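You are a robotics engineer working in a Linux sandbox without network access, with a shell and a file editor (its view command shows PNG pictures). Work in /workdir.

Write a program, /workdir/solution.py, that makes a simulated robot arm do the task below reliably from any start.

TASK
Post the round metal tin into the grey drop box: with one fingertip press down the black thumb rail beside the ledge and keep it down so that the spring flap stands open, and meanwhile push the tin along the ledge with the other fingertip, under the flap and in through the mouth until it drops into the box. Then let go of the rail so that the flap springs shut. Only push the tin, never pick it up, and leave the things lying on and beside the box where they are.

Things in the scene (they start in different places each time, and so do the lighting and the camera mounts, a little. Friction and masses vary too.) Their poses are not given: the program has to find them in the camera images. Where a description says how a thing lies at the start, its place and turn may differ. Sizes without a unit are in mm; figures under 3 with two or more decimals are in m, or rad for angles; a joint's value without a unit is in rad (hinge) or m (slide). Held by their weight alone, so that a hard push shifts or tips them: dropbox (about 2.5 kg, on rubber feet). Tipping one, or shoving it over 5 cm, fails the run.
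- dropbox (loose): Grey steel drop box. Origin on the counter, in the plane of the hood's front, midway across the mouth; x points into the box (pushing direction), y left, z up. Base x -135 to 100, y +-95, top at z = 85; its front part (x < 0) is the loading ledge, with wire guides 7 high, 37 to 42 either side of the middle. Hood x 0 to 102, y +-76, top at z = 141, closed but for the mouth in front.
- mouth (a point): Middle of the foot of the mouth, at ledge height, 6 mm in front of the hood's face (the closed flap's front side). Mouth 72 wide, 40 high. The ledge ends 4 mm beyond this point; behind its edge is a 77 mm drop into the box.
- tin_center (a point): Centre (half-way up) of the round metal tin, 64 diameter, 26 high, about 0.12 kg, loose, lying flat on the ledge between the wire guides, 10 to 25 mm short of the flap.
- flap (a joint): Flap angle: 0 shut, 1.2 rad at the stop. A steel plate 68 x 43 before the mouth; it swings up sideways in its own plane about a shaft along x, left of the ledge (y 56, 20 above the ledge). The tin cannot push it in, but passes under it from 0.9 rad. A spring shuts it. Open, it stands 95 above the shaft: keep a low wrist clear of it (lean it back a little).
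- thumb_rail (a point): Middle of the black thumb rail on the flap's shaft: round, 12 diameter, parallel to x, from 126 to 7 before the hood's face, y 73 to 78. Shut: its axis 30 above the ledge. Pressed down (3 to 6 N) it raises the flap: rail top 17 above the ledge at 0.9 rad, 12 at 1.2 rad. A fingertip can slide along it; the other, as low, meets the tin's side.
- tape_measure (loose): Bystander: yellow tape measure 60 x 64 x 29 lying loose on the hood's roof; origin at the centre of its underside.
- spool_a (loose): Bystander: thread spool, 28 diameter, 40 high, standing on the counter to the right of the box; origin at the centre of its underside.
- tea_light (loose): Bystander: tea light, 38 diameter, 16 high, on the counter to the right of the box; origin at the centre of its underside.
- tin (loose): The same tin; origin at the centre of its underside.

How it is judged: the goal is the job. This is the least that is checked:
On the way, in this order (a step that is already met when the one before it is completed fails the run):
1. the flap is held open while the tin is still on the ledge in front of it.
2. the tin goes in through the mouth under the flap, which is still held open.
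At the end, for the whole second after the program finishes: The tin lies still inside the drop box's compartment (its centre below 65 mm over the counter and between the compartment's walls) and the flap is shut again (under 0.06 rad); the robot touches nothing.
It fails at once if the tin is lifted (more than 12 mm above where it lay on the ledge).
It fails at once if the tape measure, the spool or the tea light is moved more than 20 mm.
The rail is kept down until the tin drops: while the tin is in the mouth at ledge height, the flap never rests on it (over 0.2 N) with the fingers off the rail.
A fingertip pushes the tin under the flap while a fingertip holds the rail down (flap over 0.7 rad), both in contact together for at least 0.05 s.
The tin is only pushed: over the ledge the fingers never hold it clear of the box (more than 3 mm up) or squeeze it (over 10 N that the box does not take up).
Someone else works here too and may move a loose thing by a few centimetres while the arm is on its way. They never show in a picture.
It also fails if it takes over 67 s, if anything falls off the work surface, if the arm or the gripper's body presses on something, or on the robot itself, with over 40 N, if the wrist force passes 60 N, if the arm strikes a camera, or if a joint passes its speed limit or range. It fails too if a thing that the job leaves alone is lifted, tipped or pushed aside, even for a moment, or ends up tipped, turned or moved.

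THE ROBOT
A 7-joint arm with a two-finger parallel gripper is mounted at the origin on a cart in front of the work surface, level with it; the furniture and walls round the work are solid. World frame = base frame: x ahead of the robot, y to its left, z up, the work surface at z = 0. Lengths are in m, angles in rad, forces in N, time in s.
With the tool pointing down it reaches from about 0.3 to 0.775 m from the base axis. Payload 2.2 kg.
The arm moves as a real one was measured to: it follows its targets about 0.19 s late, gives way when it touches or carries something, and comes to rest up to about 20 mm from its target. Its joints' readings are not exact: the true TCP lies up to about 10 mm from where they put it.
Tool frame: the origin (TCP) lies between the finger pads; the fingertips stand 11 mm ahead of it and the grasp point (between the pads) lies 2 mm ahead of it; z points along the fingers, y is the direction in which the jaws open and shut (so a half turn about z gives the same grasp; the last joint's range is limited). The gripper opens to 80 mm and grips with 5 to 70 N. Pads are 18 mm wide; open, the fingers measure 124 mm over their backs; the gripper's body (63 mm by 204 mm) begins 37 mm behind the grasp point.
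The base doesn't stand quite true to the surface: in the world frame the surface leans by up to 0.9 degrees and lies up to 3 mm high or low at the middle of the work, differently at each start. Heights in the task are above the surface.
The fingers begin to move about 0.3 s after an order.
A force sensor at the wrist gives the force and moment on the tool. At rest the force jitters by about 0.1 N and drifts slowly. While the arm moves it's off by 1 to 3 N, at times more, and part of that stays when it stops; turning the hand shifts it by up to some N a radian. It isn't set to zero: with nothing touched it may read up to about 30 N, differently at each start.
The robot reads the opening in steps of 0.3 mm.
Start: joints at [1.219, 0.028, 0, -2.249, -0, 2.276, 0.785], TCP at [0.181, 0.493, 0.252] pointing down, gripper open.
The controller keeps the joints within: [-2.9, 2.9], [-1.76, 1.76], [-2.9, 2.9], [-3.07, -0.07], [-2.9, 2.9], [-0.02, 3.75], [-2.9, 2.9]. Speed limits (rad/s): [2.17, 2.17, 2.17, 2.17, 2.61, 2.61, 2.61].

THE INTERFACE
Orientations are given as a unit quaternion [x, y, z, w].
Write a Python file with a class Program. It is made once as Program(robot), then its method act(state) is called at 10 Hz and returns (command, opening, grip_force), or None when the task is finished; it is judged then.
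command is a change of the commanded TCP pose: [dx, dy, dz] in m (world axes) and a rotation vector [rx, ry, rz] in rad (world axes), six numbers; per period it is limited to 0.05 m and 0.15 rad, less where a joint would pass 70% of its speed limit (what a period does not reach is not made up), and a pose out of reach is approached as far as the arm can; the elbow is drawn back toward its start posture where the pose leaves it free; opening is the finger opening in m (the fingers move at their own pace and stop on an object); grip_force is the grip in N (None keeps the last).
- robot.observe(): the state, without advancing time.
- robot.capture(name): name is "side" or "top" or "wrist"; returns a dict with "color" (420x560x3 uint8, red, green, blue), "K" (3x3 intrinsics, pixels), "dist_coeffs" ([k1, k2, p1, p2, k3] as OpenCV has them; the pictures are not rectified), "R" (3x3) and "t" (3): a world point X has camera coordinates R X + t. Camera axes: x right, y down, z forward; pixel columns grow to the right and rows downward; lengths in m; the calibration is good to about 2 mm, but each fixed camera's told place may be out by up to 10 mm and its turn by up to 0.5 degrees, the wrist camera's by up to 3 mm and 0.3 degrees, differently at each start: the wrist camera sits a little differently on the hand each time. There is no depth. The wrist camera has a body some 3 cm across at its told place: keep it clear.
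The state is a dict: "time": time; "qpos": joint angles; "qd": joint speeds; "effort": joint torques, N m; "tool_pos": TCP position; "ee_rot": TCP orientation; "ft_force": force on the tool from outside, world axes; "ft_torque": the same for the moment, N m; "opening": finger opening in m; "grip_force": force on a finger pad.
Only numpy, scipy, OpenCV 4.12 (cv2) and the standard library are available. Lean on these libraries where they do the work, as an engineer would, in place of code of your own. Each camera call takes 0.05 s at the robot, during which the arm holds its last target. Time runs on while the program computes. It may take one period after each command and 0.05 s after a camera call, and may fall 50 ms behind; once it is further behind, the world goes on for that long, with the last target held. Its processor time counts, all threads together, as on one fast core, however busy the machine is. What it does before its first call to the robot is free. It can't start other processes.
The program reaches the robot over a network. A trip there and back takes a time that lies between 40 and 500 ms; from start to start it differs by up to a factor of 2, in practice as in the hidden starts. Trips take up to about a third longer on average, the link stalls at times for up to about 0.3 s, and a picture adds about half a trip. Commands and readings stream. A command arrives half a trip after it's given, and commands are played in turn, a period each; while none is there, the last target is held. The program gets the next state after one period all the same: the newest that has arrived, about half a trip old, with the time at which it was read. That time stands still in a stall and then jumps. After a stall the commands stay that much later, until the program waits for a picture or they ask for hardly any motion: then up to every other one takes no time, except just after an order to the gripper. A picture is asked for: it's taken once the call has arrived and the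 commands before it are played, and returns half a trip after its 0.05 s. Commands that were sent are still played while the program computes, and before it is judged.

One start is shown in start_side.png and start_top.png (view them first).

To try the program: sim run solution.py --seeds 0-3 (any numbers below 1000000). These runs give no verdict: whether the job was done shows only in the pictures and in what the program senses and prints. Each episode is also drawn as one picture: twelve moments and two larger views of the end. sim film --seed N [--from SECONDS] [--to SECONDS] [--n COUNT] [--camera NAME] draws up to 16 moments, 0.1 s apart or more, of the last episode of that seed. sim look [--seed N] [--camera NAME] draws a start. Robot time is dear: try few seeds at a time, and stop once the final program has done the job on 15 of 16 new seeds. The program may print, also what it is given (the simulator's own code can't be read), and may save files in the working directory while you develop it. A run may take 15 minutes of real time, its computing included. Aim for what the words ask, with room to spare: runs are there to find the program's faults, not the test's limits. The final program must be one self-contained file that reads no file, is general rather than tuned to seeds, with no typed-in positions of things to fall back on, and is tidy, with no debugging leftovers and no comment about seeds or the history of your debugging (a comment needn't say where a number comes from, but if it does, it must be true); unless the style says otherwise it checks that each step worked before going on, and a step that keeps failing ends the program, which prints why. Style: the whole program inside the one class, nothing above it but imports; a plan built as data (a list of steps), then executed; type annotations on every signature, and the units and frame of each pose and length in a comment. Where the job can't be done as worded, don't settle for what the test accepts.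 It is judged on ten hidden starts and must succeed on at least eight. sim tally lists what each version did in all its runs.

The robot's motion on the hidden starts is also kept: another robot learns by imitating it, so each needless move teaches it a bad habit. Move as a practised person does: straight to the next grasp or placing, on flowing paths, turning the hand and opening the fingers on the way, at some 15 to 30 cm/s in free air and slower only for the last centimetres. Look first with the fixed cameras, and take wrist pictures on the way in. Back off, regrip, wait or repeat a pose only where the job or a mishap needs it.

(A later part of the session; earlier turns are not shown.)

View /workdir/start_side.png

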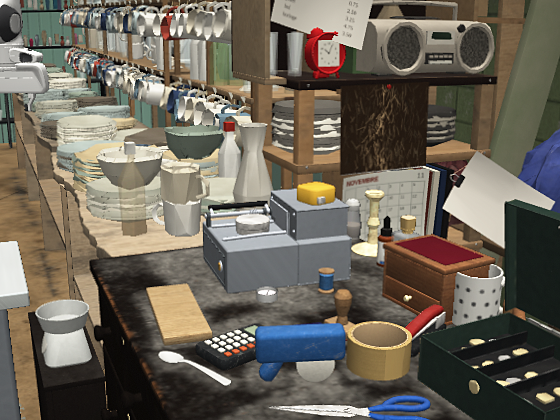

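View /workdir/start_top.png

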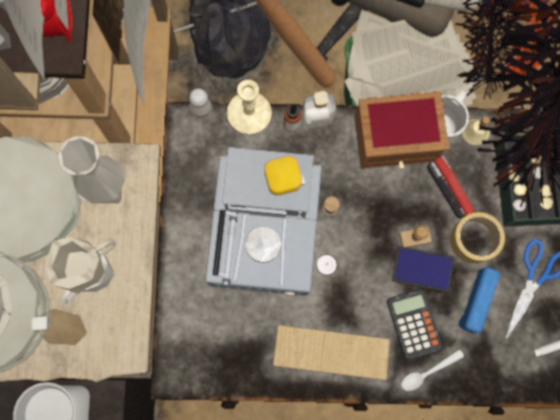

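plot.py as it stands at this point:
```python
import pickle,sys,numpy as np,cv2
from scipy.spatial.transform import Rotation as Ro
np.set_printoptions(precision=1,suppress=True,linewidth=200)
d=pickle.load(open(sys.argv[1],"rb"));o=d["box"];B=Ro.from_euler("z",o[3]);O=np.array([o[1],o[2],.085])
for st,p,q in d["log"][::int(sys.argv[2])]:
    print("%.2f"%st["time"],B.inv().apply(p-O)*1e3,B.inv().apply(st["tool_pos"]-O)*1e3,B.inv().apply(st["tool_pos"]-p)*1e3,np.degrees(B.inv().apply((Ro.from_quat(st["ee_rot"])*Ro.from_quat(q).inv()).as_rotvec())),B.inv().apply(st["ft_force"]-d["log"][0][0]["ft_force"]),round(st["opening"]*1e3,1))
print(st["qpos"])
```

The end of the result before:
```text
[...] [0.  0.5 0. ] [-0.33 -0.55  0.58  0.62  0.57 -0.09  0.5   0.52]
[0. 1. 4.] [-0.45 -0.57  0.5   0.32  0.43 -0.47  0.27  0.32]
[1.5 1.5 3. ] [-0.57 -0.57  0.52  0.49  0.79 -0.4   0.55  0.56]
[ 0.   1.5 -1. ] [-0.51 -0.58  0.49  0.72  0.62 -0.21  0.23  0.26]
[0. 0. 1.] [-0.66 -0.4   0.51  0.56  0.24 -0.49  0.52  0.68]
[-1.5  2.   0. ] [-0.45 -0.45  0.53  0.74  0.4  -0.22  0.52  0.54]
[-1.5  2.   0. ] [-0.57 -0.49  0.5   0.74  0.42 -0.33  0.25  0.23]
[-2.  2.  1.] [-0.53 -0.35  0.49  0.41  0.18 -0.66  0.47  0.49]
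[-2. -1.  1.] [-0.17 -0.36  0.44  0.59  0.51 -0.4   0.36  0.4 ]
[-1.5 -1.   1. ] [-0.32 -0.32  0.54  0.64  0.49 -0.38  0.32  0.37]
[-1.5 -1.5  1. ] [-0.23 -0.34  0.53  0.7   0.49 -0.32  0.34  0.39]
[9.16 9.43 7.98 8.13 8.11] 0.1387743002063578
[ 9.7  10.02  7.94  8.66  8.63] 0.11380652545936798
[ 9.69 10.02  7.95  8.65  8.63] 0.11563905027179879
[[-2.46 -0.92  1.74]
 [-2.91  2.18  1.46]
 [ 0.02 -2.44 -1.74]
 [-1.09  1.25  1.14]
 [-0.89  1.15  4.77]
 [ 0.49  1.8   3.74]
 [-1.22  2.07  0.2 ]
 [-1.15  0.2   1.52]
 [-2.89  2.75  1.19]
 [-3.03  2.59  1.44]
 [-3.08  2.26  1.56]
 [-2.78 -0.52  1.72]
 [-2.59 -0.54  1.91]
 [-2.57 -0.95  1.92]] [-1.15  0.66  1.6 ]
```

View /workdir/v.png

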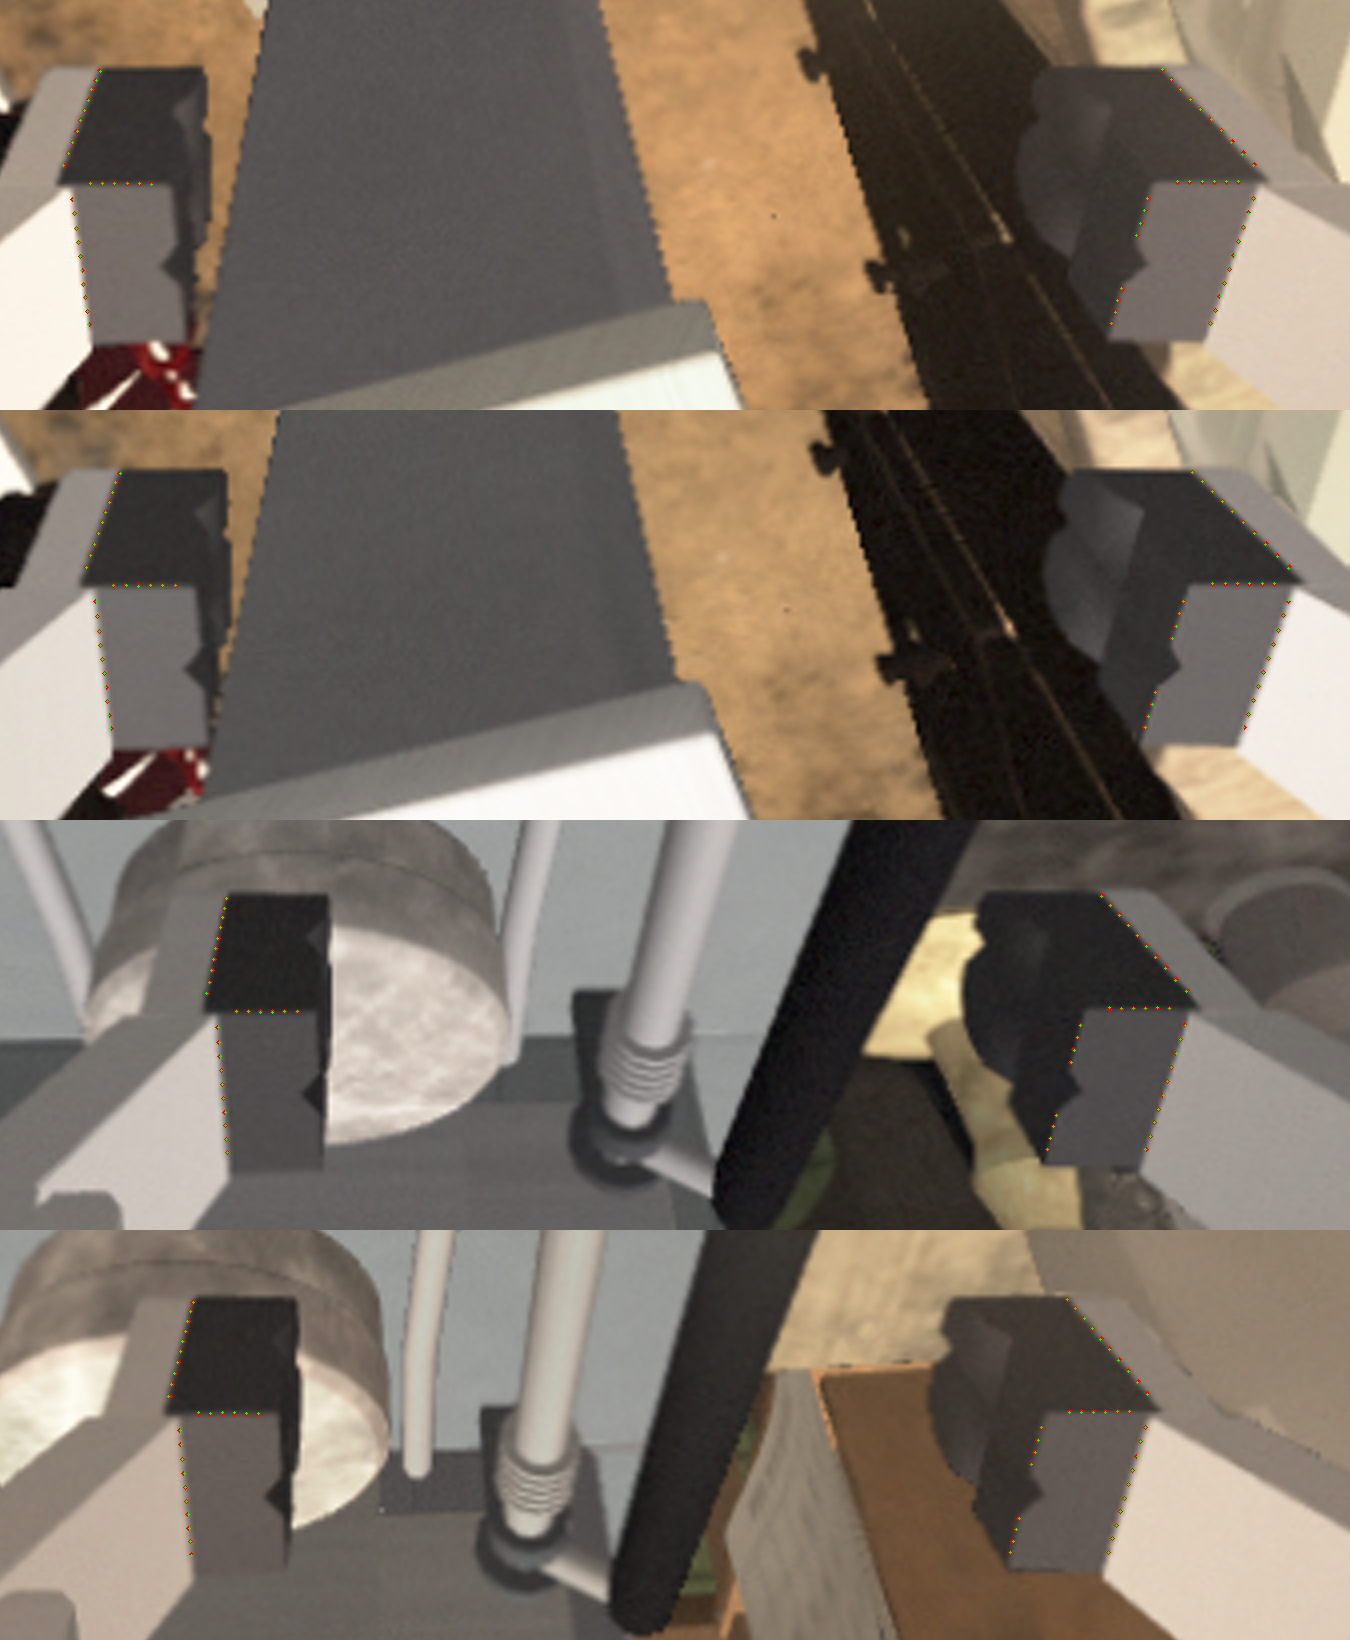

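```bash
cd /workdir; cat > solution.py <<'E'
from typing import Any, Callable, Generator, Optional

import cv2
import numpy as np
from scipy.optimize import least_squares
from scipy.spatial.transform import Rotation


class Program:
    """Post the tin: one fingertip slides along the thumb rail, the other pushes the tin."""

    Step = Generator[None, None, Optional[str]]
    PERIOD = 0.1
    MM = 1e-3

    LEDGE_HEIGHT = 0.085
    TIN_RADIUS, TIN_HEIGHT = 0.032, 0.026
    RAIL_Y = 0.0745
    RAIL_TOP_AT_STOP = 0.012

    OPENING = 0.062
    HAND = Rotation.from_euler("y", 160, degrees=True)
    TIP = np.array([0.008, OPENING / 2 + 0.007, 0.011])
    TIP_LENGTH = 0.016

    FLAT_EDGES = [
        (0, -135, 100, 95, 95, 0), (0, -135, 100, -95, -95, 0), (0, -135, -135, -95, 95, 0),
        (56, 0, 0, -76, 76, 0), (56, 102, 102, -76, 76, 0),
        (30, -126, -7, 82, 82, 1), (30, -126, -7, 70, 70, -1)]
    RAIL_EDGES = [((-120, 76.3, 30), (-15, 76.3, 30), 6, 1, 24),
                  ((-120, 76.3, 30), (-15, 76.3, 30), -6, -1, 24)]
    BODY_EDGES = [((-128, 92, -3), (-108, 92, -3), 3, 0, 6),
                  ((-128, -92, -3), (-10, -92, -3), -3, 0, 24),
                  ((-134.5, -85, -1), (-134.5, 40, -1), 0, 0, 20),
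                  ((-2.5, -70, 0), (-2.5, -50, 0), 0, 0, 10),
                  ((-132, 92, -68), (-132, 92, -8), 3, 0, 8),
                  ((-132, -92, -68), (-132, -92, -8), -3, 0, 8)]
    WIRE_EDGES = [edge for side in (1, -1) for edge in (
        ((-112, 56, 20), (-45, 56, 20), 4 * side, 0, 12),
        ((-118, 41.5, 4.5), (-65, 38.3, 4.5), 2.4 * side, 0, 10),
        ((-118, -41.5, 4.5), (-65, -38.3, 4.5), 2.4 * side, 0, 10))]

    def __init__(self, robot: Any) -> None:
        cv2.setNumThreads(1)
        self.robot = robot
        self.state = {}
        self.box = np.eye(4)
        self.mount = np.zeros(3)
        self.tin = np.zeros(2)
        self.bias = np.zeros(3)
        self.sent = []
        self.steps = self._execute()

    def act(self, state: dict) -> Optional[tuple]:
        self.state = state
        if not self.sent:
            self.goal, self.turn = self._tip(), Rotation.from_quat(state["ee_rot"])
            self.sent.append((state["time"], self.goal, self.turn))
        try:
            next(self.steps)
        except StopIteration:
            return None
        _, last, last_turn = self.sent[-1]
        target = self.goal - self.bias
        self.sent.append((self.state["time"], target, self.turn))
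        shift = (target - self.turn.apply(self.TIP)) - (last - last_turn.apply(self.TIP))
        return np.r_[shift, (self.turn * last_turn.inv()).as_rotvec()], self.OPENING, None

    def _execute(self):
        view = self._capture("top")
        score, self.box = self._search(view, np.array([0.55, 0.0]), 0.0, 0.4, 75, 4, 0.003)
        print("top", score, self.box[:3, 3])
        yield from self._glide([-0.145, self.RAIL_Y, 0.11], 0.26, 0.05)
        self._sight()
        x = max(self.tin[0] - self.TIN_RADIUS - 0.008 - self.TIP_LENGTH, -0.118)
        yield from self._glide([x - 0.003, self.RAIL_Y, 0.05], 0.1, track=[1, 1, 1])
        self._sight()
        yield from self._glide([x, self.RAIL_Y, 0.04], 0.02, track=[1, 1, 1])
        yield from self._glide([x, self.RAIL_Y, 0.008], 0.02, track=[0, 1, 0])
        for _ in range(8): yield
        self._capture("wrist")
        yield from self._glide([x, self.RAIL_Y, 0.002], 0.01, track=[0, 1, 0])
        for _ in range(8): yield
        self._capture("wrist")
        yield from self._glide([-0.06, self.RAIL_Y, 0.002], 0.04, track=[0, 1, 0])
        for _ in range(5): yield
        self._capture("wrist")
        yield from self._glide([-0.036, self.RAIL_Y, 0.002], 0.03, track=[0, 1, 0])
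        for _ in range(8): yield
        self._capture("wrist")
        yield from self._glide([-0.06, self.RAIL_Y, 0.07], 0.08)
        for _ in range(3): yield
        self._capture("wrist")

    # Motion

    def _tip(self) -> np.ndarray:
        return self.state["tool_pos"] + Rotation.from_quat(self.state["ee_rot"]).apply(self.TIP)

    def _in_box(self, point: np.ndarray) -> np.ndarray:
        return self.box[:3, :3].T @ (point - self.box[:3, 3])

    def _track(self, axes) -> None:
        times = np.array([entry[0] for entry in self.sent])
        past = self.state["time"] - np.linspace(0.4, 0.9, 26)
        path = np.array([entry[1] for entry in self.sent])
        index = np.clip(np.searchsorted(times, past), 1, len(times) - 1)
        share = np.clip((past - times[index - 1]) / self.PERIOD, 0, 1)[:, None]
        before = path[np.maximum(index - 2, 0)]
        errors = self._tip() - self.bias - (before + share * (path[index - 1] - before))
        error = errors[np.argmin(np.linalg.norm(errors, axis=1))]
        frame = self.box[:3, :3]
        self.bias = self.bias + 0.3 * frame @ (np.array(axes) * (frame.T @ error))

    def _glide(self, place, speed: float, arch: float = 0.0, track=None):
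        start, start_turn = self.goal, self.turn
        end = self.box[:3, :3] @ place + self.box[:3, 3]
        swing = (Rotation.from_matrix(self.box[:3, :3]) * self.HAND * start_turn.inv()).as_rotvec()
        count = int(np.ceil(max(np.linalg.norm(end - start) / speed, np.linalg.norm(swing) / 0.6, 0.4) / self.PERIOD))
        for share in (1 - np.cos(np.linspace(0, np.pi, count + 1)[1:])) / 2:
            self.goal = start + share * (end - start) + [0, 0, 4 * arch * share * (1 - share)]
            self.turn = Rotation.from_rotvec(share * swing) * start_turn
            if track:
                self._track(track)
            yield

    # Vision

    def _capture(self, name: str) -> dict:
        shot = self.robot.capture(name)
        self.state = self.robot.observe()
        return self._view(shot)

    def _view(self, shot: dict) -> dict:
        colour = cv2.undistort(shot["color"], shot["K"], shot["dist_coeffs"]).astype(np.float32)
        return {"colour": colour, "grey": np.log(colour.mean(axis=2) + 20), "P": shot["K"] @ np.c_[shot["R"], shot["t"]], "R": shot["R"], "t": shot["t"]}

    @staticmethod
    def _pose(values) -> np.ndarray:
        pose = np.eye(4)
        pose[:3, :3], pose[:3, 3] = Rotation.from_rotvec(values[3:]).as_matrix(), values[:3]
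        return pose

    @staticmethod
    def _project(camera: np.ndarray, points: np.ndarray) -> np.ndarray:
        pixels = points @ camera[:, :3].T + camera[:, 3]
        return pixels[..., :2] / pixels[..., 2:]

    @staticmethod
    def _sample(image: np.ndarray, pixels: np.ndarray) -> np.ndarray:
        return cv2.remap(image, pixels.astype(np.float32), None, cv2.INTER_LINEAR, borderMode=cv2.BORDER_REPLICATE)

    def _search(self, view, centre, yaw, span, sweep, sweep_step, cell):
        inner, rim = int(span / cell), int(0.14 / cell) + 1
        size = 2 * (inner + rim) + 1
        best = (-np.inf, np.eye(4))
        for angle in yaw + np.radians(np.arange(-sweep, sweep + 1, sweep_step)):
            frame = self._pose([*centre, self.LEDGE_HEIGHT, 0, 0, angle])
            corner = -(inner + rim) * cell
            layers = {z: cv2.warpPerspective(
                view["grey"], view["P"] @ frame @ [[cell, 0, corner], [0, cell, corner], [0, 0, z * self.MM], [0, 0, 1]],
                (size, size), flags=cv2.INTER_LINEAR | cv2.WARP_INVERSE_MAP, borderMode=cv2.BORDER_REPLICATE)
                for z in {edge[0] for edge in self.FLAT_EDGES}}
            score = 0
            for z, *ends, sign in self.FLAT_EDGES:
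                x0, x1, y0, y1 = np.array(ends) * self.MM / cell
                slope = cv2.Sobel(layers[z], cv2.CV_32F, int(x0 == x1), int(y0 == y1), scale=0.3 if sign else 0.8)
                slope = cv2.blur(np.clip(slope, -1, 1), (int(x1 - x0) + 1, int(y1 - y0) + 1))
                row, column = rim + round((y0 + y1) / 2), rim + round((x0 + x1) / 2)
                slope = slope[row:row + 2 * inner + 1, column:column + 2 * inner + 1]
                score = score + (2 * sign * slope if sign else np.abs(slope))
            _, peak, _, where = cv2.minMaxLoc(score)
            if peak > best[0]:
                best = (peak, frame @ self._pose([*((np.array(where) - inner) * cell), 0, 0, 0, 0]))
        return best

    def _outline(self, camera: np.ndarray, edges: list) -> tuple:
        eye = -np.linalg.solve(camera[:, :3], camera[:, 3])
        parts = []
        for start, end, radius, sign, count in edges:
            axis = np.linspace(start, end, count) * self.MM
            along = np.tile((axis[-1] - axis[0]) / np.linalg.norm(axis[-1] - axis[0]), (count, 1))
            side = np.cross(along, axis - eye)
            side /= np.linalg.norm(side, axis=1, keepdims=True)
            parts.append((axis + radius * self.MM * side, along, np.full(count, sign)))
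        return tuple(np.concatenate(part) for part in zip(*parts))

    def _normals(self, camera, points, along):
        pixels = self._project(camera, points)
        tangent = self._project(camera, points + self.MM * along) - pixels
        return pixels, tangent[:, ::-1] * [1, -1] / np.linalg.norm(tangent, axis=1, keepdims=True)

    def _slide(self, view, camera, outline, shifts):
        points, along, signs = outline
        _, normals = self._normals(camera, points, along)
        pixels = self._project(camera, points + shifts[:, None])
        step = self._sample(view["grey"], pixels + 1.5 * normals) - self._sample(view["grey"], pixels - 1.5 * normals)
        score = np.clip(np.where(signs, signs * step, np.abs(step)), -0.3, 0.3).mean(axis=1) / 0.3
        return score.max(), shifts[score.argmax()]

    def _refine(self, view, camera, outline, spread, reach):
        points, along, signs = outline
        pixels, normals = self._normals(camera, points, along)
        offsets = np.arange(-reach - 1, reach + 1.25, 0.5)
        across = pixels[:, None] + offsets[:, None] * normals[:, None]
        profile = sum(self._sample(view["colour"], across + k * normals[:, None, ::-1] * [1, -1]) for k in (-1, 0, 1)) / 3
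        step, offsets = profile[:, 3:] - profile[:, :-3], (offsets[3:] + offsets[:-3]) / 2
        strength = np.linalg.norm(step, axis=2) * (signs[:, None] * step.sum(axis=2) >= 0)
        peaks = (strength[:, 1:-1] >= strength[:, :-2]) & (strength[:, 1:-1] > strength[:, 2:])
        rating = peaks * np.sqrt(strength[:, 1:-1]) * np.exp(-0.5 * (offsets[1:-1] / reach) ** 2)
        rows, k = np.arange(len(points)), rating.argmax(axis=1) + 1
        before, top, after = (strength[rows, k + j] for j in (-1, 0, 1))
        found = offsets[k] + 0.25 * np.clip((before - after) / np.minimum(before - 2 * top + after, -1e-6), -1, 1)
        seen = peaks.any(axis=1) & (top > 8) & ((pixels > 3) & (pixels < [556, 392])).all(axis=1)

        def misfit(x: np.ndarray) -> np.ndarray:
            moved = self._project(camera @ self._pose(x * spread), points) - pixels
            return np.r_[((moved * normals).sum(axis=1) - found)[seen], x]

        fit = least_squares(misfit, np.zeros(6), loss="cauchy", f_scale=max(0.5, reach / 5), max_nfev=8)
        return self._pose(fit.x * spread), np.sum(np.abs(fit.fun[:-6]) < 1) / len(points)

    def _align(self, view, pose, edges, spread, reaches):
        for reach in reaches:
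            camera = view["P"] @ pose
            change, support = self._refine(view, camera, self._outline(camera, edges), np.array(spread), reach)
            pose = pose @ change
        return pose, support

    CAMERA_TURN = np.array([[0, -0.93319, -0.35937], [1, 0, 0.0008], [-0.0008, -0.35937, 0.93319]])

    def _pad_edges(self):
        half = self.state["opening"] / 2 / self.MM
        return [edge for s in (1, -1) for edge in (
            ((7.8, s * (half + 9.7), -4), (7.1, s * (half + 10), 8), 0, -s, 10),
            ((7.8, s * (half + 2), -5.8), (7.8, s * (half + 7), -5.8), 0, -s, 6),
            ((6, s * (half + 8.6), -5.8), (-8, s * (half + 8.6), -5.8), 0, s, 10))]

    def _sight(self):
        view = self._capture("wrist")
        return self._locate(view)

    def _locate(self, view):
        # the tool pose at the moment of the picture follows from the camera's told pose
        camera_in_tool = self._pose([0.0779, -0.0225, -0.0803, *Rotation.from_euler("xyz", [-21.06, 0.05, 90], degrees=True).as_rotvec()])
        tool = np.linalg.inv(camera_in_tool @ np.r_[np.c_[view["R"], view["t"]], [[0, 0, 0, 1]]])
        edges = self._pad_edges()
        shifts = np.mgrid[-5:5.1:0.5, -5:5.1:0.5, -4:4.1:2].reshape(3, -1).T * self.MM
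        camera = view["P"] @ tool
        score, shift = self._slide(view, camera, self._outline(camera, edges), shifts)
        hand, support = self._align(view, tool @ self._pose([*shift, 0, 0, 0]), edges, [0.005] * 3 + [0] * 3, (3, 2))
        view["P"] = view["P"] @ hand @ np.linalg.inv(tool)
        print("pads %.2f %.2f" % (score, support), ((np.linalg.inv(tool) @ hand)[:3, 3] * 1e3).round(1))
        yaw = np.arctan2(self.box[1, 0], self.box[0, 0])
        score, box = self._search(view, self.box[:2, 3], yaw, 0.07, 21, 3, 0.002)
        box, support = self._align(view, box, self.RAIL_EDGES + self.BODY_EDGES, [0.01] * 3 + [0.001, 0.001, 0.03], (20, 12, 6))
        box, support = self._align(view, box, self.RAIL_EDGES + self.BODY_EDGES + self.WIRE_EDGES, [0.005] * 3 + [0.005, 0.005, 0.02], (4, 2.5, 2))
        self.box = box
        print("box %.2f %.2f" % (score, support), (box[:3, 3] * 1e3).round(1), ((box @ [-0.11, 0.075, 0.02, 1])[:3] * 1e3).round(1), Rotation.from_matrix(box[:3, :3]).as_euler("xyz", degrees=True).round(2))
        angles = np.r_[np.linspace(0.6, 1.4, 20), np.linspace(-0.6, 0.6, 30)] * np.pi
        ring = np.c_[np.cos(angles), np.sin(angles), 0 * angles]
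        points = self.TIN_RADIUS * ring + np.outer(np.arange(50) >= 20, [0, 0, self.TIN_HEIGHT - 0.0005])
        outline = (points + [-0.055, 0, 0], np.cross([0, 0, 1], ring), np.zeros(50))
        shifts = np.mgrid[-45:22, -9:10, 0:1].reshape(3, -1).T * self.MM
        score, shift = self._slide(view, view["P"] @ box, outline, shifts)
        self.tin = shift[:2] + [-0.055, 0]
        print("tin %.2f" % score, (self.tin * 1e3).round(1))
        return view
E
cat > t6.py <<'E'
import pickle,numpy as np,time
from solution import *
for f in("e0","e1"):
    d=pickle.load(open(f"data/{f}.pkl","rb"));o=d["box"]
    for i in(2,3,5,-1):
        p=Program(None);p.box=p._pose([o[1],o[2],.085,0,0,o[3]]);c,p.state=d["pics"][i];t=time.time();p._locate(p._view(c));print(f,i,round(time.time()-t,2))
E
python3 t6.py
```

```text
pads 1.00 1.00 [-2.   2.2  0.2]
box 5.25 0.96 [ 637.5 -311.6   92.7] [ 574.3 -194.2  111.1] [ -0.67  -0.42 -27.37]
tin 0.78 [-48.   2.]
e0 2 0.15
pads 1.00 1.00 [-2.   2.2  0.2]
box 3.63 0.88 [ 638.  -310.2   93.4] [ 574.4 -192.9  111.6] [ -0.61  -0.54 -27.22]
tin 0.61 [-48.   2.]
e0 3 0.17
pads 1.00 1.00 [-2.   2.2  0.2]
box 4.09 0.88 [ 638.1 -310.3   93.5] [ 574.5 -193.   111.6] [ -0.6   -0.58 -27.21]
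tin 0.59 [-48.   2.]
e0 5 0.19
pads 1.00 1.00 [-2.   2.2  0.2]
box 3.55 0.77 [ 636.5 -312.1   93.4] [ 573.2 -194.6  111.2] [ -0.7   -0.68 -27.37]
tin 0.50 [-48.   2.]
e0 -1 0.17
pads 1.00 1.00 [-1.5 -1.   0.5]
box 4.75 0.97 [ 631.1 -170.6   89.1] [525.5 -89.3 108.3] [-0.81  0.12 -3.22]
tin 0.77 [-55.   0.]
e1 2 0.17
pads 1.00 1.00 [-1.5 -1.   0.5]
box 4.45 0.91 [ 631.1 -169.6   90.2] [525.3 -88.6 109.3] [-0.87  0.11 -3.05]
tin 0.54 [-55.  -1.]
e1 3 0.16
pads 1.00 1.00 [-1.5 -1.   0.6]
box 4.28 0.88 [ 631.6 -169.7   90.4] [525.8 -88.6 109.3] [-0.88  0.04 -3.05]
tin 0.53 [-55.  -1.]
e1 5 0.16
pads 1.00 1.00 [-1.5 -1.   0.6]
box 4.54 0.82 [ 631.1 -171.7   90.2] [525.4 -90.3 109. ] [-0.93 -0.01 -3.2 ]
tin 0.53 [-57.  -2.]
e1 -1 0.16
```

```bash
cd /workdir; cat > dev_tail.py <<'E'

import pickle as _pk, time as _tm, os as _os
_Base = Program
class Program(_Base):
    def __init__(self, robot):
        me = self; self.log = []; self.pics = []
        class R:
            def observe(s): return robot.observe()
            def capture(s, n):
                c = robot.capture(n); me.pics.append((n, c, robot.observe(), len(me.log))); return c
        super().__init__(R())
    def act(self, state):
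        out = super().act(state)
        self.log.append(dict(state=state, box=self.box.copy(), goal=self.goal, bias=self.bias.copy(), sent=self.sent[-1][1], turn=self.turn.as_quat(), tip=self._tip(), tin=np.array(self.tin)))
        if out is None:
            _pk.dump(dict(log=self.log, pics=self.pics), open("/workdir/data/last.pkl", "wb"))
        return out
E
cat > go.sh <<'E'
#!/bin/bash
cd /workdir; cat ${SRC:-solution.py} dev_tail.py > dev.py
for s in "$@"; do sim run dev.py --seeds $s | grep -v "^1 run"; mv data/last.pkl data/r$s.pkl; done
E
chmod +x go.sh
cat > plot.py <<'E'
import pickle,sys,numpy as np,cv2
from scipy.spatial.transform import Rotation as Ro
np.set_printoptions(precision=1,suppress=True,linewidth=200,formatter={"float":lambda x:"%6.1f"%x})
d=pickle.load(open(f"data/r{sys.argv[1]}.pkl","rb"));L=d["log"];B=L[-1]["box"];R=B[:3,:3];O=B[:3,3]
k0=[p[3] for p in d["pics"] if p[3]>0];f0=L[k0[1]+1]["state"]["ft_force"]
print("time goal sent tip force roterr")
for k,l in enumerate(L):
    st=l["state"]
    if k in k0: print("-- picture")
    if k>=k0[0]-2 and k%int(sys.argv[2])==0: print("%.2f"%st["time"],(l["goal"]-O)@R*1e3,(l["sent"]-O)@R*1e3,(l["tip"]-O)@R*1e3,(st["ft_force"]-f0)@R,np.degrees((Ro.from_quat(st["ee_rot"])*Ro.from_quat(l["turn"]).inv()).as_rotvec()@R))
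print(st["qpos"])
ims=[p[1]["color"][::-1,::-1,::-1] for p in d["pics"] if p[3]>0]
while len(ims)%3: ims.append(ims[0]*0)
cv2.imwrite("v.png",np.vstack([np.hstack(ims[i:i+3]) for i in range(0,len(ims),3)]))
E
./go.sh 0; python3 plot.py 0 1
```

View /workdir/v.png

```text
seed 0: ran (19.06 s, 0.45 s of it while the program computed)
  peaks (forces smoothed over 0.04 s; joint_speed as a share of its limit): {'wrist_N': 8.5, 'joint_speed': 0.71}
  printed:
    top 7.519555568695068 [ 0.64025862 -0.30524643  0.085     ]
    pads 1.00 1.00 [-2.   2.2  0.2]
    box 4.59 0.97 [ 637.8 -311.    92.3] [ 574.6 -193.6  110.7] [ -0.66  -0.39 -27.35]
    tin 0.68 [-47.   1.]
    pads 1.00 1.00 [-2.   2.2  0.2]
    box 3.68 0.93 [ 637.4 -310.9   93.5] [ 574.  -193.6  111.7] [ -0.6   -0.54 -27.32]
    tin 0.70 [-48.   1.]
seed 0 drawn, picture: /workdir/pics/film_11_0.png
time goal sent tip force roterr
3.38 [-146.3   80.2  104.4] [-146.3   80.2  104.4] [-251.9  144.9  144.5] [  -0.6    1.0   -0.2] [   4.4    4.3  -13.5]
3.48 [-144.5   79.0  103.7] [-144.5   79.0  103.7] [-231.2  129.3  137.3] [  -0.8    1.7    0.1] [   4.2    4.0  -10.7]
-- picture
3.59 [-142.6   78.8  101.0] [-141.3   79.5  102.4] [-155.1   81.2  101.8] [  -0.6    0.8   -0.2] [   3.8    3.6   -8.0]
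4.36 [-137.2   78.2   93.4] [-134.3   78.8   95.4] [-154.1   80.7  101.6] [  -0.5    0.4   -0.4] [   0.0    2.0   -0.8]
4.46 [-129.3   77.3   82.4] [-124.6   77.3   84.5] [-153.9   80.8  101.8] [  -0.5    0.3   -0.2] [   0.2    2.0   -0.8]
4.56 [-120.6   76.4   70.3] [-114.5   75.8   72.2] [-153.9   80.9  101.8] [  -0.4    0.5   -0.2] [   0.3    2.1   -0.7]
4.66 [-112.8   75.5   59.3] [-105.7   74.5   61.2] [-153.9   80.9  101.9] [  -0.5    0.2   -0.0] [   0.4    2.2   -0.6]
4.75 [-107.4   74.9   51.7] [ -99.6   73.6   53.6] [-153.8   81.1  101.9] [  -0.5   -0.2    0.0] [   0.6    2.3   -0.5]
4.86 [-105.4   74.7   49.0] [ -97.6   72.7   50.9] [-152.7   82.4  101.9] [  -0.9    0.0   -0.0] [   0.9    2.2   -0.5]
-- picture
4.95 [-105.2   74.7   48.2] [ -96.6   73.0   51.1] [-109.9   74.5   48.2] [  -1.0    0.7    0.2] [   1.2    2.1   -0.4]
5.71 [-104.6   74.6   45.9] [ -95.7   73.0   49.0] [-107.1   74.2   47.3] [   0.0    0.0    0.0] [  -0.3    2.0   -0.8]
5.79 [-103.8   74.6   43.1] [ -95.0   73.0   46.2] [-106.4   74.4   47.9] [  -0.2    0.1    0.3] [  -0.3    2.0   -0.8]
5.91 [-103.2   74.5   40.9] [ -94.5   72.9   43.8] [-106.1   74.4   48.3] [  -0.6    0.5   -0.2] [  -0.3    2.0   -0.8]
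6.00 [-103.0   74.5   40.0] [ -94.3   72.9   42.9] [-106.0   74.4   48.3] [  -0.3    0.5    0.0] [  -0.3    2.0   -0.8]
6.10 [-103.0   74.5   39.7] [ -94.3   72.8   42.6] [-106.0   74.6   48.2] [  -0.7    0.6   -0.0] [  -0.3    2.0   -0.8]
6.21 [-103.0   74.5   38.9] [ -94.3   72.6   41.8] [-105.8   75.4   48.1] [  -0.4    0.2   -0.1] [  -0.2    2.0   -0.7]
6.30 [-103.0   74.5   37.6] [ -94.3   72.2   40.5] [-105.5   76.1   47.6] [  -0.6    0.2   -0.1] [   0.1    2.0   -0.7]
6.41 [-103.0   74.5   35.8] [ -94.3   71.9   38.7] [-105.3   76.5   46.5] [  -0.4    0.4    0.1] [   0.4    2.0   -0.8]
6.50 [-103.0   74.5   33.6] [ -94.3   71.7   36.5] [-105.1   76.3   45.0] [  -0.8    0.3    0.1] [   0.5    1.9   -0.8]
6.61 [-103.0   74.5   31.1] [ -94.3   71.7   34.0] [-105.1   75.6   43.2] [  -0.7    0.4   -0.2] [   0.4    1.9   -0.5]
6.70 [-103.0   74.5   28.4] [ -94.3   71.9   31.3] [-105.0   75.1   42.1] [  -0.4    0.7    0.0] [   0.3    1.9   -0.3]
6.81 [-103.0   74.5   25.5] [ -94.3   72.2   28.3] [-105.0   74.6   41.3] [  -0.6    0.1   -0.2] [   0.2    1.9    0.0]
6.91 [-103.0   74.5   22.5] [ -94.3   72.5   25.4] [-105.0   74.1   40.6] [  -1.2    0.4    0.2] [   0.2    1.9    0.2]
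6.99 [-103.0   74.5   19.6] [ -94.3   72.8   22.5] [-105.0   73.7   39.6] [  -0.6    0.4    0.2] [   0.2    1.9    0.3]
7.10 [-103.0   74.5   16.9] [ -94.3   73.0   19.7] [-104.9   73.4   37.9] [  -0.9    0.5    0.3] [   0.2    1.9    0.4]
7.21 [-103.0   74.5   14.4] [ -94.3   73.0   17.2] [-104.9   73.3   35.4] [  -1.2    0.6    1.8] [   0.1    1.9    0.4]
7.31 [-103.0   74.5   12.2] [ -94.3   72.7   15.0] [-104.7   74.2   34.1] [  -1.0    0.4    1.8] [   0.2    1.8    0.4]
7.41 [-103.0   74.5   10.4] [ -94.3   72.2   13.3] [-104.7   75.1   32.8] [  -1.6    0.5    2.6] [   0.3    1.7    0.5]
7.51 [-103.0   74.5    9.1] [ -94.3   71.6   12.0] [-104.6   76.0   31.1] [  -1.4    1.8    3.1] [   0.3    1.7    0.5]
7.61 [-103.0   74.5    8.3] [ -94.3   70.9   11.1] [-104.6   77.2   29.2] [  -1.2    1.7    2.8] [   0.3    1.6    0.5]
7.70 [-103.0   74.5    8.0] [ -94.3   70.2   10.9] [-104.6   78.1   27.1] [  -1.1    1.9    2.8] [   0.4    1.6    0.5]
7.81 [-103.0   74.5    8.0] [ -94.3   70.2   10.9] [-104.6   78.9   24.4] [  -0.9    2.3    2.6] [   0.4    1.6    0.5]
7.91 [-103.0   74.5    8.0] [ -94.3   70.2   10.9] [-104.6   79.3   21.9] [  -1.1    2.6    3.0] [   0.4    1.6    0.5]
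8.00 [-103.0   74.5    8.0] [ -94.3   70.2   10.9] [-104.6   79.4   19.9] [  -1.4    2.4    2.9] [   0.4    1.6    0.5]
8.10 [-103.0   74.5    8.0] [ -94.3   70.2   10.9] [-104.6   79.3   18.0] [  -1.1    3.4    3.0] [   0.4    1.6    0.6]
8.20 [-103.0   74.5    8.0] [ -94.3   70.2   10.9] [-104.6   79.1   16.6] [  -1.1    2.7    2.7] [   0.3    1.6    0.6]
8.29 [-103.0   74.5    8.0] [ -94.3   70.2   10.9] [-104.5   78.5   15.9] [  -1.3    2.7    2.7] [   0.3    1.6    0.6]
8.41 [-103.0   74.5    8.0] [ -94.3   70.2   10.9] [-104.4   77.8   15.6] [  -1.4    2.1    2.9] [   0.3    1.6    0.6]
8.50 [-103.0   74.5    8.0] [ -94.3   70.2   10.9] [-104.3   77.6   15.4] [  -1.3    2.8    2.9] [   0.3    1.7    0.6]
-- picture
8.61 [-103.0   74.5    7.7] [ -94.3   69.3   10.6] [-104.3   77.4   14.5] [  -1.5    2.2    2.9] [   0.3    1.7    0.6]
9.28 [-103.0   74.5    6.9] [ -94.3   68.7    9.7] [-104.3   77.4   14.5] [  -1.9    2.4    3.1] [   0.2    1.7    0.6]
9.38 [-103.0   74.5    5.7] [ -94.3   68.2    8.5] [-104.3   77.4   14.5] [  -1.7    2.6    2.7] [   0.2    1.7    0.6]
9.45 [-103.0   74.5    4.3] [ -94.3   67.9    7.2] [-104.3   77.4   14.5] [  -1.8    2.3    2.7] [   0.2    1.7    0.6]
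9.58 [-103.0   74.5    3.1] [ -94.3   67.7    6.0] [-104.3   77.4   14.5] [  -1.8    2.2    2.9] [   0.2    1.7    0.6]
9.68 [-103.0   74.5    2.3] [ -94.3   67.6    5.2] [-104.3   77.4   14.5] [  -1.7    2.3    2.8] [   0.2    1.7    0.6]
9.78 [-103.0   74.5    2.0] [ -94.3   67.5    4.9] [-104.2   77.2   14.4] [  -1.6    2.2    2.8] [   0.2    1.7    0.6]
9.88 [-103.0   74.5    2.0] [ -94.3   67.5    4.9] [-104.0   76.7   14.4] [  -1.5    2.5    2.9] [   0.2    1.7    0.6]
9.98 [-103.0   74.5    2.0] [ -94.3   67.5    4.9] [-103.9   76.0   14.0] [  -1.5    2.3    3.0] [   0.2    1.7    0.6]
10.08 [-103.0   74.5    2.0] [ -94.3   67.5    4.9] [-103.8   75.6   13.1] [  -1.5    2.9    2.9] [   0.2    1.6    0.5]
10.18 [-103.0   74.5    2.0] [ -94.3   67.5    4.9] [-103.8   75.2   12.1] [  -1.1    2.6    3.0] [   0.2    1.6    0.5]
10.28 [-103.0   74.5    2.0] [ -94.3   67.5    4.9] [-103.8   74.8   11.0] [  -1.0    1.9    3.0] [   0.2    1.6    0.5]
10.37 [-103.0   74.5    2.0] [ -94.3   67.5    4.9] [-103.8   74.7   10.5] [  -2.3    2.0    4.5] [   0.2    1.6    0.5]
10.47 [-103.0   74.5    2.0] [ -94.3   67.5    4.9] [-103.8   74.7   10.4] [  -2.3    2.1    4.9] [   0.2    1.6    0.5]
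10.58 [-103.0   74.5    2.0] [ -94.3   67.5    4.9] [-103.7   74.7   10.4] [  -2.7    2.2    5.1] [   0.2    1.6    0.6]
-- picture
10.68 [-102.1   74.5    2.0] [ -93.4   67.5    4.9] [-103.7   74.8   10.1] [  -3.0    2.3    5.6] [   0.2    1.6    0.6]
11.35 [ -99.6   74.5    2.0] [ -90.8   67.4    4.9] [-103.6   74.8   10.1] [  -4.4    2.1    6.9] [   0.1    1.6    0.6]
11.45 [ -95.6   74.5    2.0] [ -86.8   67.4    4.9] [-103.6   74.8   10.1] [  -4.6    2.1    7.0] [   0.1    1.6    0.6]
11.55 [ -90.4   74.5    2.0] [ -81.7   67.3    4.9] [-103.6   74.8   10.1] [  -4.2    2.4    7.1] [   0.1    1.6    0.6]
11.65 [ -84.6   74.5    2.0] [ -75.8   67.3    4.9] [-103.6   74.8   10.1] [  -4.5    2.2    7.0] [   0.1    1.6    0.6]
11.76 [ -78.4   74.5    2.0] [ -69.7   67.3    4.9] [-103.6   74.8   10.2] [  -4.6    2.0    6.9] [   0.1    1.5    0.6]
11.86 [ -72.6   74.5    2.0] [ -63.8   67.3    4.9] [-103.5   74.8   10.2] [  -5.3    2.2    6.8] [   0.1    1.5    0.7]
11.96 [ -67.4   74.5    2.0] [ -58.7   67.3    4.9] [-103.3   74.8   10.3] [  -5.1    2.0    5.7] [   0.1    1.5    0.8]
12.04 [ -63.4   74.5    2.0] [ -54.7   67.4    4.9] [-102.1   74.3   10.8] [  -3.5    1.4    2.8] [   0.1    1.4    0.7]
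12.16 [ -60.9   74.5    2.0] [ -52.1   67.9    4.9] [ -97.1   72.7   11.2] [  -3.8    1.1    2.9] [   0.1    1.1    0.6]
12.26 [ -60.0   74.5    2.0] [ -51.3   68.6    4.9] [ -91.1   71.5   11.1] [  -3.9    1.5    3.0] [   0.0    0.8    0.6]
12.36 [ -60.0   74.5    2.0] [ -51.3   68.6    4.9] [ -84.8   70.9   10.8] [  -4.0    0.8    3.6] [   0.0    0.4    0.6]
12.46 [ -60.0   74.5    2.0] [ -51.3   68.6    4.9] [ -79.1   70.4   10.5] [  -4.7    0.4    3.8] [   0.0    0.3    0.6]
12.55 [ -60.0   74.5    2.0] [ -51.3   68.6    4.9] [ -74.2   70.0   10.4] [  -4.1    0.6    4.2] [  -0.0    0.3    0.6]
12.66 [ -60.0   74.5    2.0] [ -51.3   68.6    4.9] [ -69.2   69.9   10.4] [  -3.8    0.3    4.3] [  -0.0    0.2    0.6]
12.76 [ -60.0   74.5    2.0] [ -51.3   68.6    4.9] [ -65.8   69.9   10.3] [  -4.5    0.0    4.6] [  -0.0    0.2    0.6]
-- picture
12.86 [ -59.3   74.5    2.0] [ -50.5   70.0    4.9] [ -63.2   70.1    9.9] [  -4.5   -0.3    4.4] [  -0.1    0.2    0.6]
13.53 [ -57.2   74.5    2.0] [ -48.5   70.9    4.9] [ -63.2   70.1   10.0] [  -5.6   -0.5    5.5] [  -0.1    0.2    0.6]
13.62 [ -54.0   74.5    2.0] [ -45.3   71.5    4.9] [ -63.3   70.1    9.9] [  -5.7   -0.7    5.7] [  -0.1    0.2    0.6]
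13.72 [ -50.1   74.5    2.0] [ -41.3   72.0    4.9] [ -63.2   70.1    9.9] [  -5.9   -0.9    5.7] [  -0.1    0.2    0.6]
13.83 [ -45.9   74.5    2.0] [ -37.2   72.3    4.9] [ -63.2   70.1   10.0] [  -5.9   -0.7    5.6] [  -0.1    0.2    0.6]
13.93 [ -42.0   74.5    2.0] [ -33.3   72.5    4.9] [ -63.2   70.1   10.0] [  -5.9   -0.7    5.8] [  -0.1    0.2    0.6]
14.03 [ -38.8   74.5    2.0] [ -30.1   72.6    4.9] [ -62.8   70.3   10.2] [  -4.4   -0.9    3.9] [  -0.1    0.2    0.6]
14.12 [ -36.7   74.5    2.0] [ -28.0   72.5    4.9] [ -61.4   70.9   10.3] [  -4.4   -0.6    3.7] [  -0.1    0.2    0.5]
14.22 [ -36.0   74.5    2.0] [ -27.3   72.7    4.9] [ -58.8   71.5   10.4] [  -5.0   -0.7    4.3] [  -0.1    0.2    0.5]
14.33 [ -36.0   74.5    2.0] [ -27.3   72.7    4.9] [ -55.3   71.9   10.6] [  -4.4   -0.9    4.0] [  -0.1    0.3    0.5]
14.43 [ -36.0   74.5    2.0] [ -27.3   72.7    4.9] [ -51.5   72.5   10.8] [  -3.9   -1.0    3.3] [  -0.1    0.3    0.5]
14.53 [ -36.0   74.5    2.0] [ -27.3   72.7    4.9] [ -47.8   73.0   10.8] [  -4.4   -0.5    4.4] [  -0.1    0.3    0.5]
14.62 [ -36.0   74.5    2.0] [ -27.3   72.7    4.9] [ -44.3   73.5   10.7] [  -4.0   -0.8    3.6] [  -0.1    0.3    0.6]
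14.72 [ -36.0   74.5    2.0] [ -27.3   72.7    4.9] [ -41.4   73.8   10.4] [  -4.3   -0.6    3.9] [  -0.1    0.2    0.6]
14.83 [ -36.0   74.5    2.0] [ -27.3   72.7    4.9] [ -39.5   73.9   10.0] [  -5.0   -0.6    4.8] [  -0.1    0.2    0.6]
14.93 [ -36.0   74.5    2.0] [ -27.3   72.7    4.9] [ -39.2   74.0    9.9] [  -4.9   -0.5    4.7] [  -0.1    0.3    0.6]
15.03 [ -36.0   74.5    2.0] [ -27.3   72.7    4.9] [ -39.0   74.0   10.0] [  -4.8   -0.5    4.3] [  -0.1    0.3    0.6]
-- picture
15.13 [ -36.6   74.5    3.7] [ -27.8   72.7    6.5] [ -39.0   74.0    9.9] [  -4.9   -0.4    4.7] [  -0.1    0.3    0.6]
15.82 [ -38.3   74.5    8.5] [ -29.6   72.7   11.4] [ -39.0   74.0    9.9] [  -5.3   -0.7    5.1] [  -0.1    0.3    0.6]
15.92 [ -40.9   74.5   16.0] [ -32.2   72.7   18.9] [ -39.0   74.0    9.9] [  -5.3   -0.8    5.0] [  -0.1    0.3    0.6]
16.02 [ -44.3   74.5   25.5] [ -35.6   72.7   28.4] [ -39.0   74.0    9.9] [  -5.3   -0.5    5.0] [  -0.1    0.3    0.6]
16.10 [ -48.0   74.5   36.0] [ -39.3   72.7   38.9] [ -39.0   74.0    9.9] [  -5.0   -0.3    5.2] [  -0.1    0.3    0.6]
16.22 [ -51.7   74.5   46.5] [ -43.0   72.7   49.4] [ -39.0   74.0    9.9] [  -5.4   -0.6    5.0] [  -0.1    0.3    0.6]
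16.31 [ -55.1   74.5   56.0] [ -46.3   72.7   58.9] [ -38.8   74.0   10.1] [  -4.1   -0.9    3.8] [  -0.1    0.2    0.6]
16.40 [ -57.7   74.5   63.5] [ -49.0   72.7   66.4] [ -38.2   74.3   10.6] [  -4.1   -0.6    3.1] [  -0.1    0.2    0.6]
16.52 [ -59.4   74.5   68.3] [ -50.7   72.7   71.2] [ -37.5   74.9   12.7] [  -3.1    0.7    2.2] [  -0.1    0.1    0.6]
16.62 [ -60.0   74.5   70.0] [ -51.3   72.7   72.9] [ -36.8   75.6   17.9] [  -2.5   -0.0    1.1] [  -0.0   -0.0    0.6]
16.72 [ -60.0   74.5   70.0] [ -51.3   72.7   72.9] [ -35.7   75.6   26.6] [  -1.4   -0.2    0.3] [   0.0   -0.1    0.5]
16.80 [ -60.0   74.5   70.0] [ -51.3   72.7   72.9] [ -34.9   75.3   35.6] [   0.1    0.1    0.1] [   0.1   -0.2    0.4]
16.91 [ -60.0   74.5   70.0] [ -51.3   72.7   72.9] [ -36.0   75.2   46.6] [   0.3   -0.0   -0.2] [   0.1   -0.3    0.4]
-- picture
17.02 [ -60.0   74.5   70.0] [ -51.3   72.7   72.9] [ -46.6   74.2   66.4] [  -0.5    0.3    0.4] [   0.1   -0.3    0.4]
[  -0.3    0.5   -0.1   -2.0   -0.0    2.8   -2.3]
```

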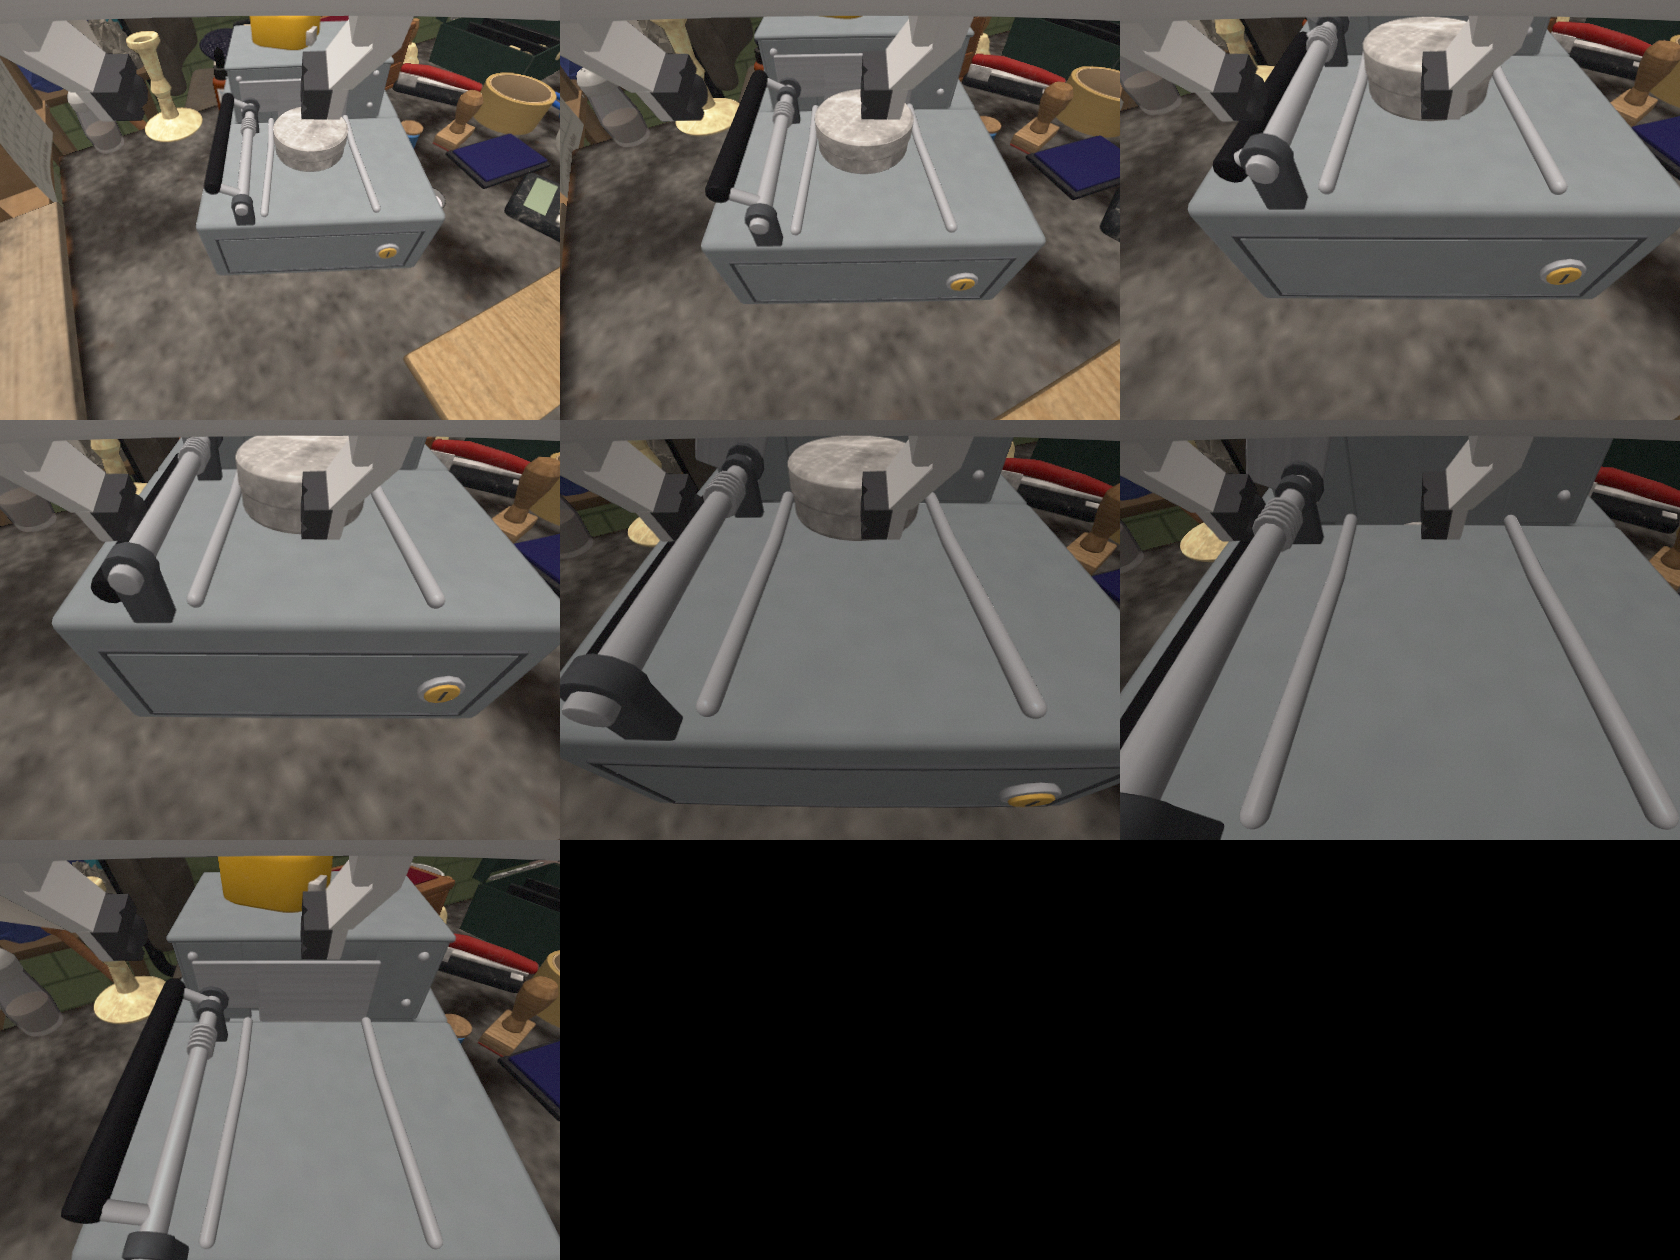

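```bash
cd /workdir; mkdir -p looks; for s in $(seq 100 139); do f=$(sim look --seed $s --camera top | sed 's/picture: //'); mv $f looks/$s.png; done
cat > t7.py <<'E'
import pickle,numpy as np,cv2,glob
from solution import *
c=dict(pickle.load(open("data/s0.pkl","rb"))["top"]);p=Program(None);o=[]
for f in sorted(glob.glob("looks/*.png")):
    im=cv2.imread(f)[...,::-1];c["color"]=cv2.resize(im,(560,420),interpolation=cv2.INTER_AREA)
    s,B=p._search(p._view(c),np.array([.55,0]),0,.4,75,2,.003)
    t=B@[-.1,.037,0,1];yaw=np.degrees(np.arctan2(B[1,0],B[0,0]));az=np.degrees(np.arctan2(t[1],t[0]));o.append([s,B[0,3]*1e3,B[1,3]*1e3,yaw,yaw-az])
np.set_printoptions(precision=1,suppress=True);o=np.array(o);print(im.shape);print(np.c_[100+np.arange(len(o)),o]);print(o.min(0),o.max(0))
E
python3 t7.py
```

```text
(420, 560, 3)
[[ 100.     5.3  588.6 -231.5  -23.    -5.8]
 [ 101.     5.9  585.4 -242.2  -11.     9.7]
 [ 102.     6.1  592.9 -315.3  -21.     4.5]
 [ 103.     6.3  569.3 -138.4   -7.     3.7]
 [ 104.     7.1  603.1 -259.8  -33.   -15.1]
 [ 105.     6.   624.5 -243.6  -15.     3.7]
 [ 106.     6.8  587.3 -278.1  -17.     6. ]
 [ 107.     6.3  585.8 -248.8  -15.     5.6]
 [ 108.     7.1  587.  -251.2  -27.    -8.4]
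 [ 109.     7.   525.1 -173.6  -21.    -7.9]
 [ 110.     6.3  569.5 -238.3  -19.     0.3]
 [ 111.     5.8  620.  -206.1  -11.     4.9]
 [ 112.     5.9  568.4 -214.   -31.   -16.4]
 [ 113.     5.6  575.7 -159.1  -15.    -3.7]
 [ 114.     6.3  610.4 -176.8  -11.     2.2]
 [ 115.     6.   567.8 -238.8  -11.    10. ]
 [ 116.     6.1  548.5 -189.6   -5.    12.7]
 [ 117.     6.5  592.9 -321.3  -23.     2.7]
 [ 118.     5.6  617.3 -153.9  -25.   -16.8]
 [ 119.     5.4  573.1 -176.   -23.   -11.3]
 [ 120.     6.1  612.3 -183.7  -13.     0.5]
 [ 121.     4.4  579.1 -180.8   -9.     5.8]
 [ 122.     6.2  583.5 -160.7  -19.    -8.5]
 [ 123.     6.4  619.1 -267.5  -27.    -7.9]
 [ 124.     6.5  570.5 -251.   -17.     4. ]
 [ 125.     5.6  613.6 -284.9  -27.    -6.1]
 [ 126.     7.3  635.3 -205.7   -3.    13.9]
 [ 127.     6.5  621.9 -202.3   -7.     9.2]
 [ 128.     6.8  594.1 -245.6  -17.     2.6]
 [ 129.     7.4  562.  -172.7   -5.    10.3]
 [ 130.     5.9  630.7 -189.6  -19.    -6.4]
 [ 131.     6.2  606.2 -200.3  -27.   -14.1]
 [ 132.     6.4  569.8 -258.3   -9.    14.4]
 [ 133.     5.5  567.3 -257.   -11.    11.9]
 [ 134.     6.9  557.  -275.2  -15.     9.4]
 [ 135.     4.9  639.3 -183.3   -7.     6.9]
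 [ 136.     5.2  588.5 -201.1  -21.    -6.6]
 [ 137.     6.4  621.3 -238.1  -13.     5.6]
 [ 138.     5.3  602.6 -258.1   -3.    20.2]
 [ 139.     4.9  576.6 -212.   -31.   -16.8]]
[   4.4  525.1 -321.3  -33.   -16.8] [   7.4  639.3 -138.4   -3.    20.2]
```

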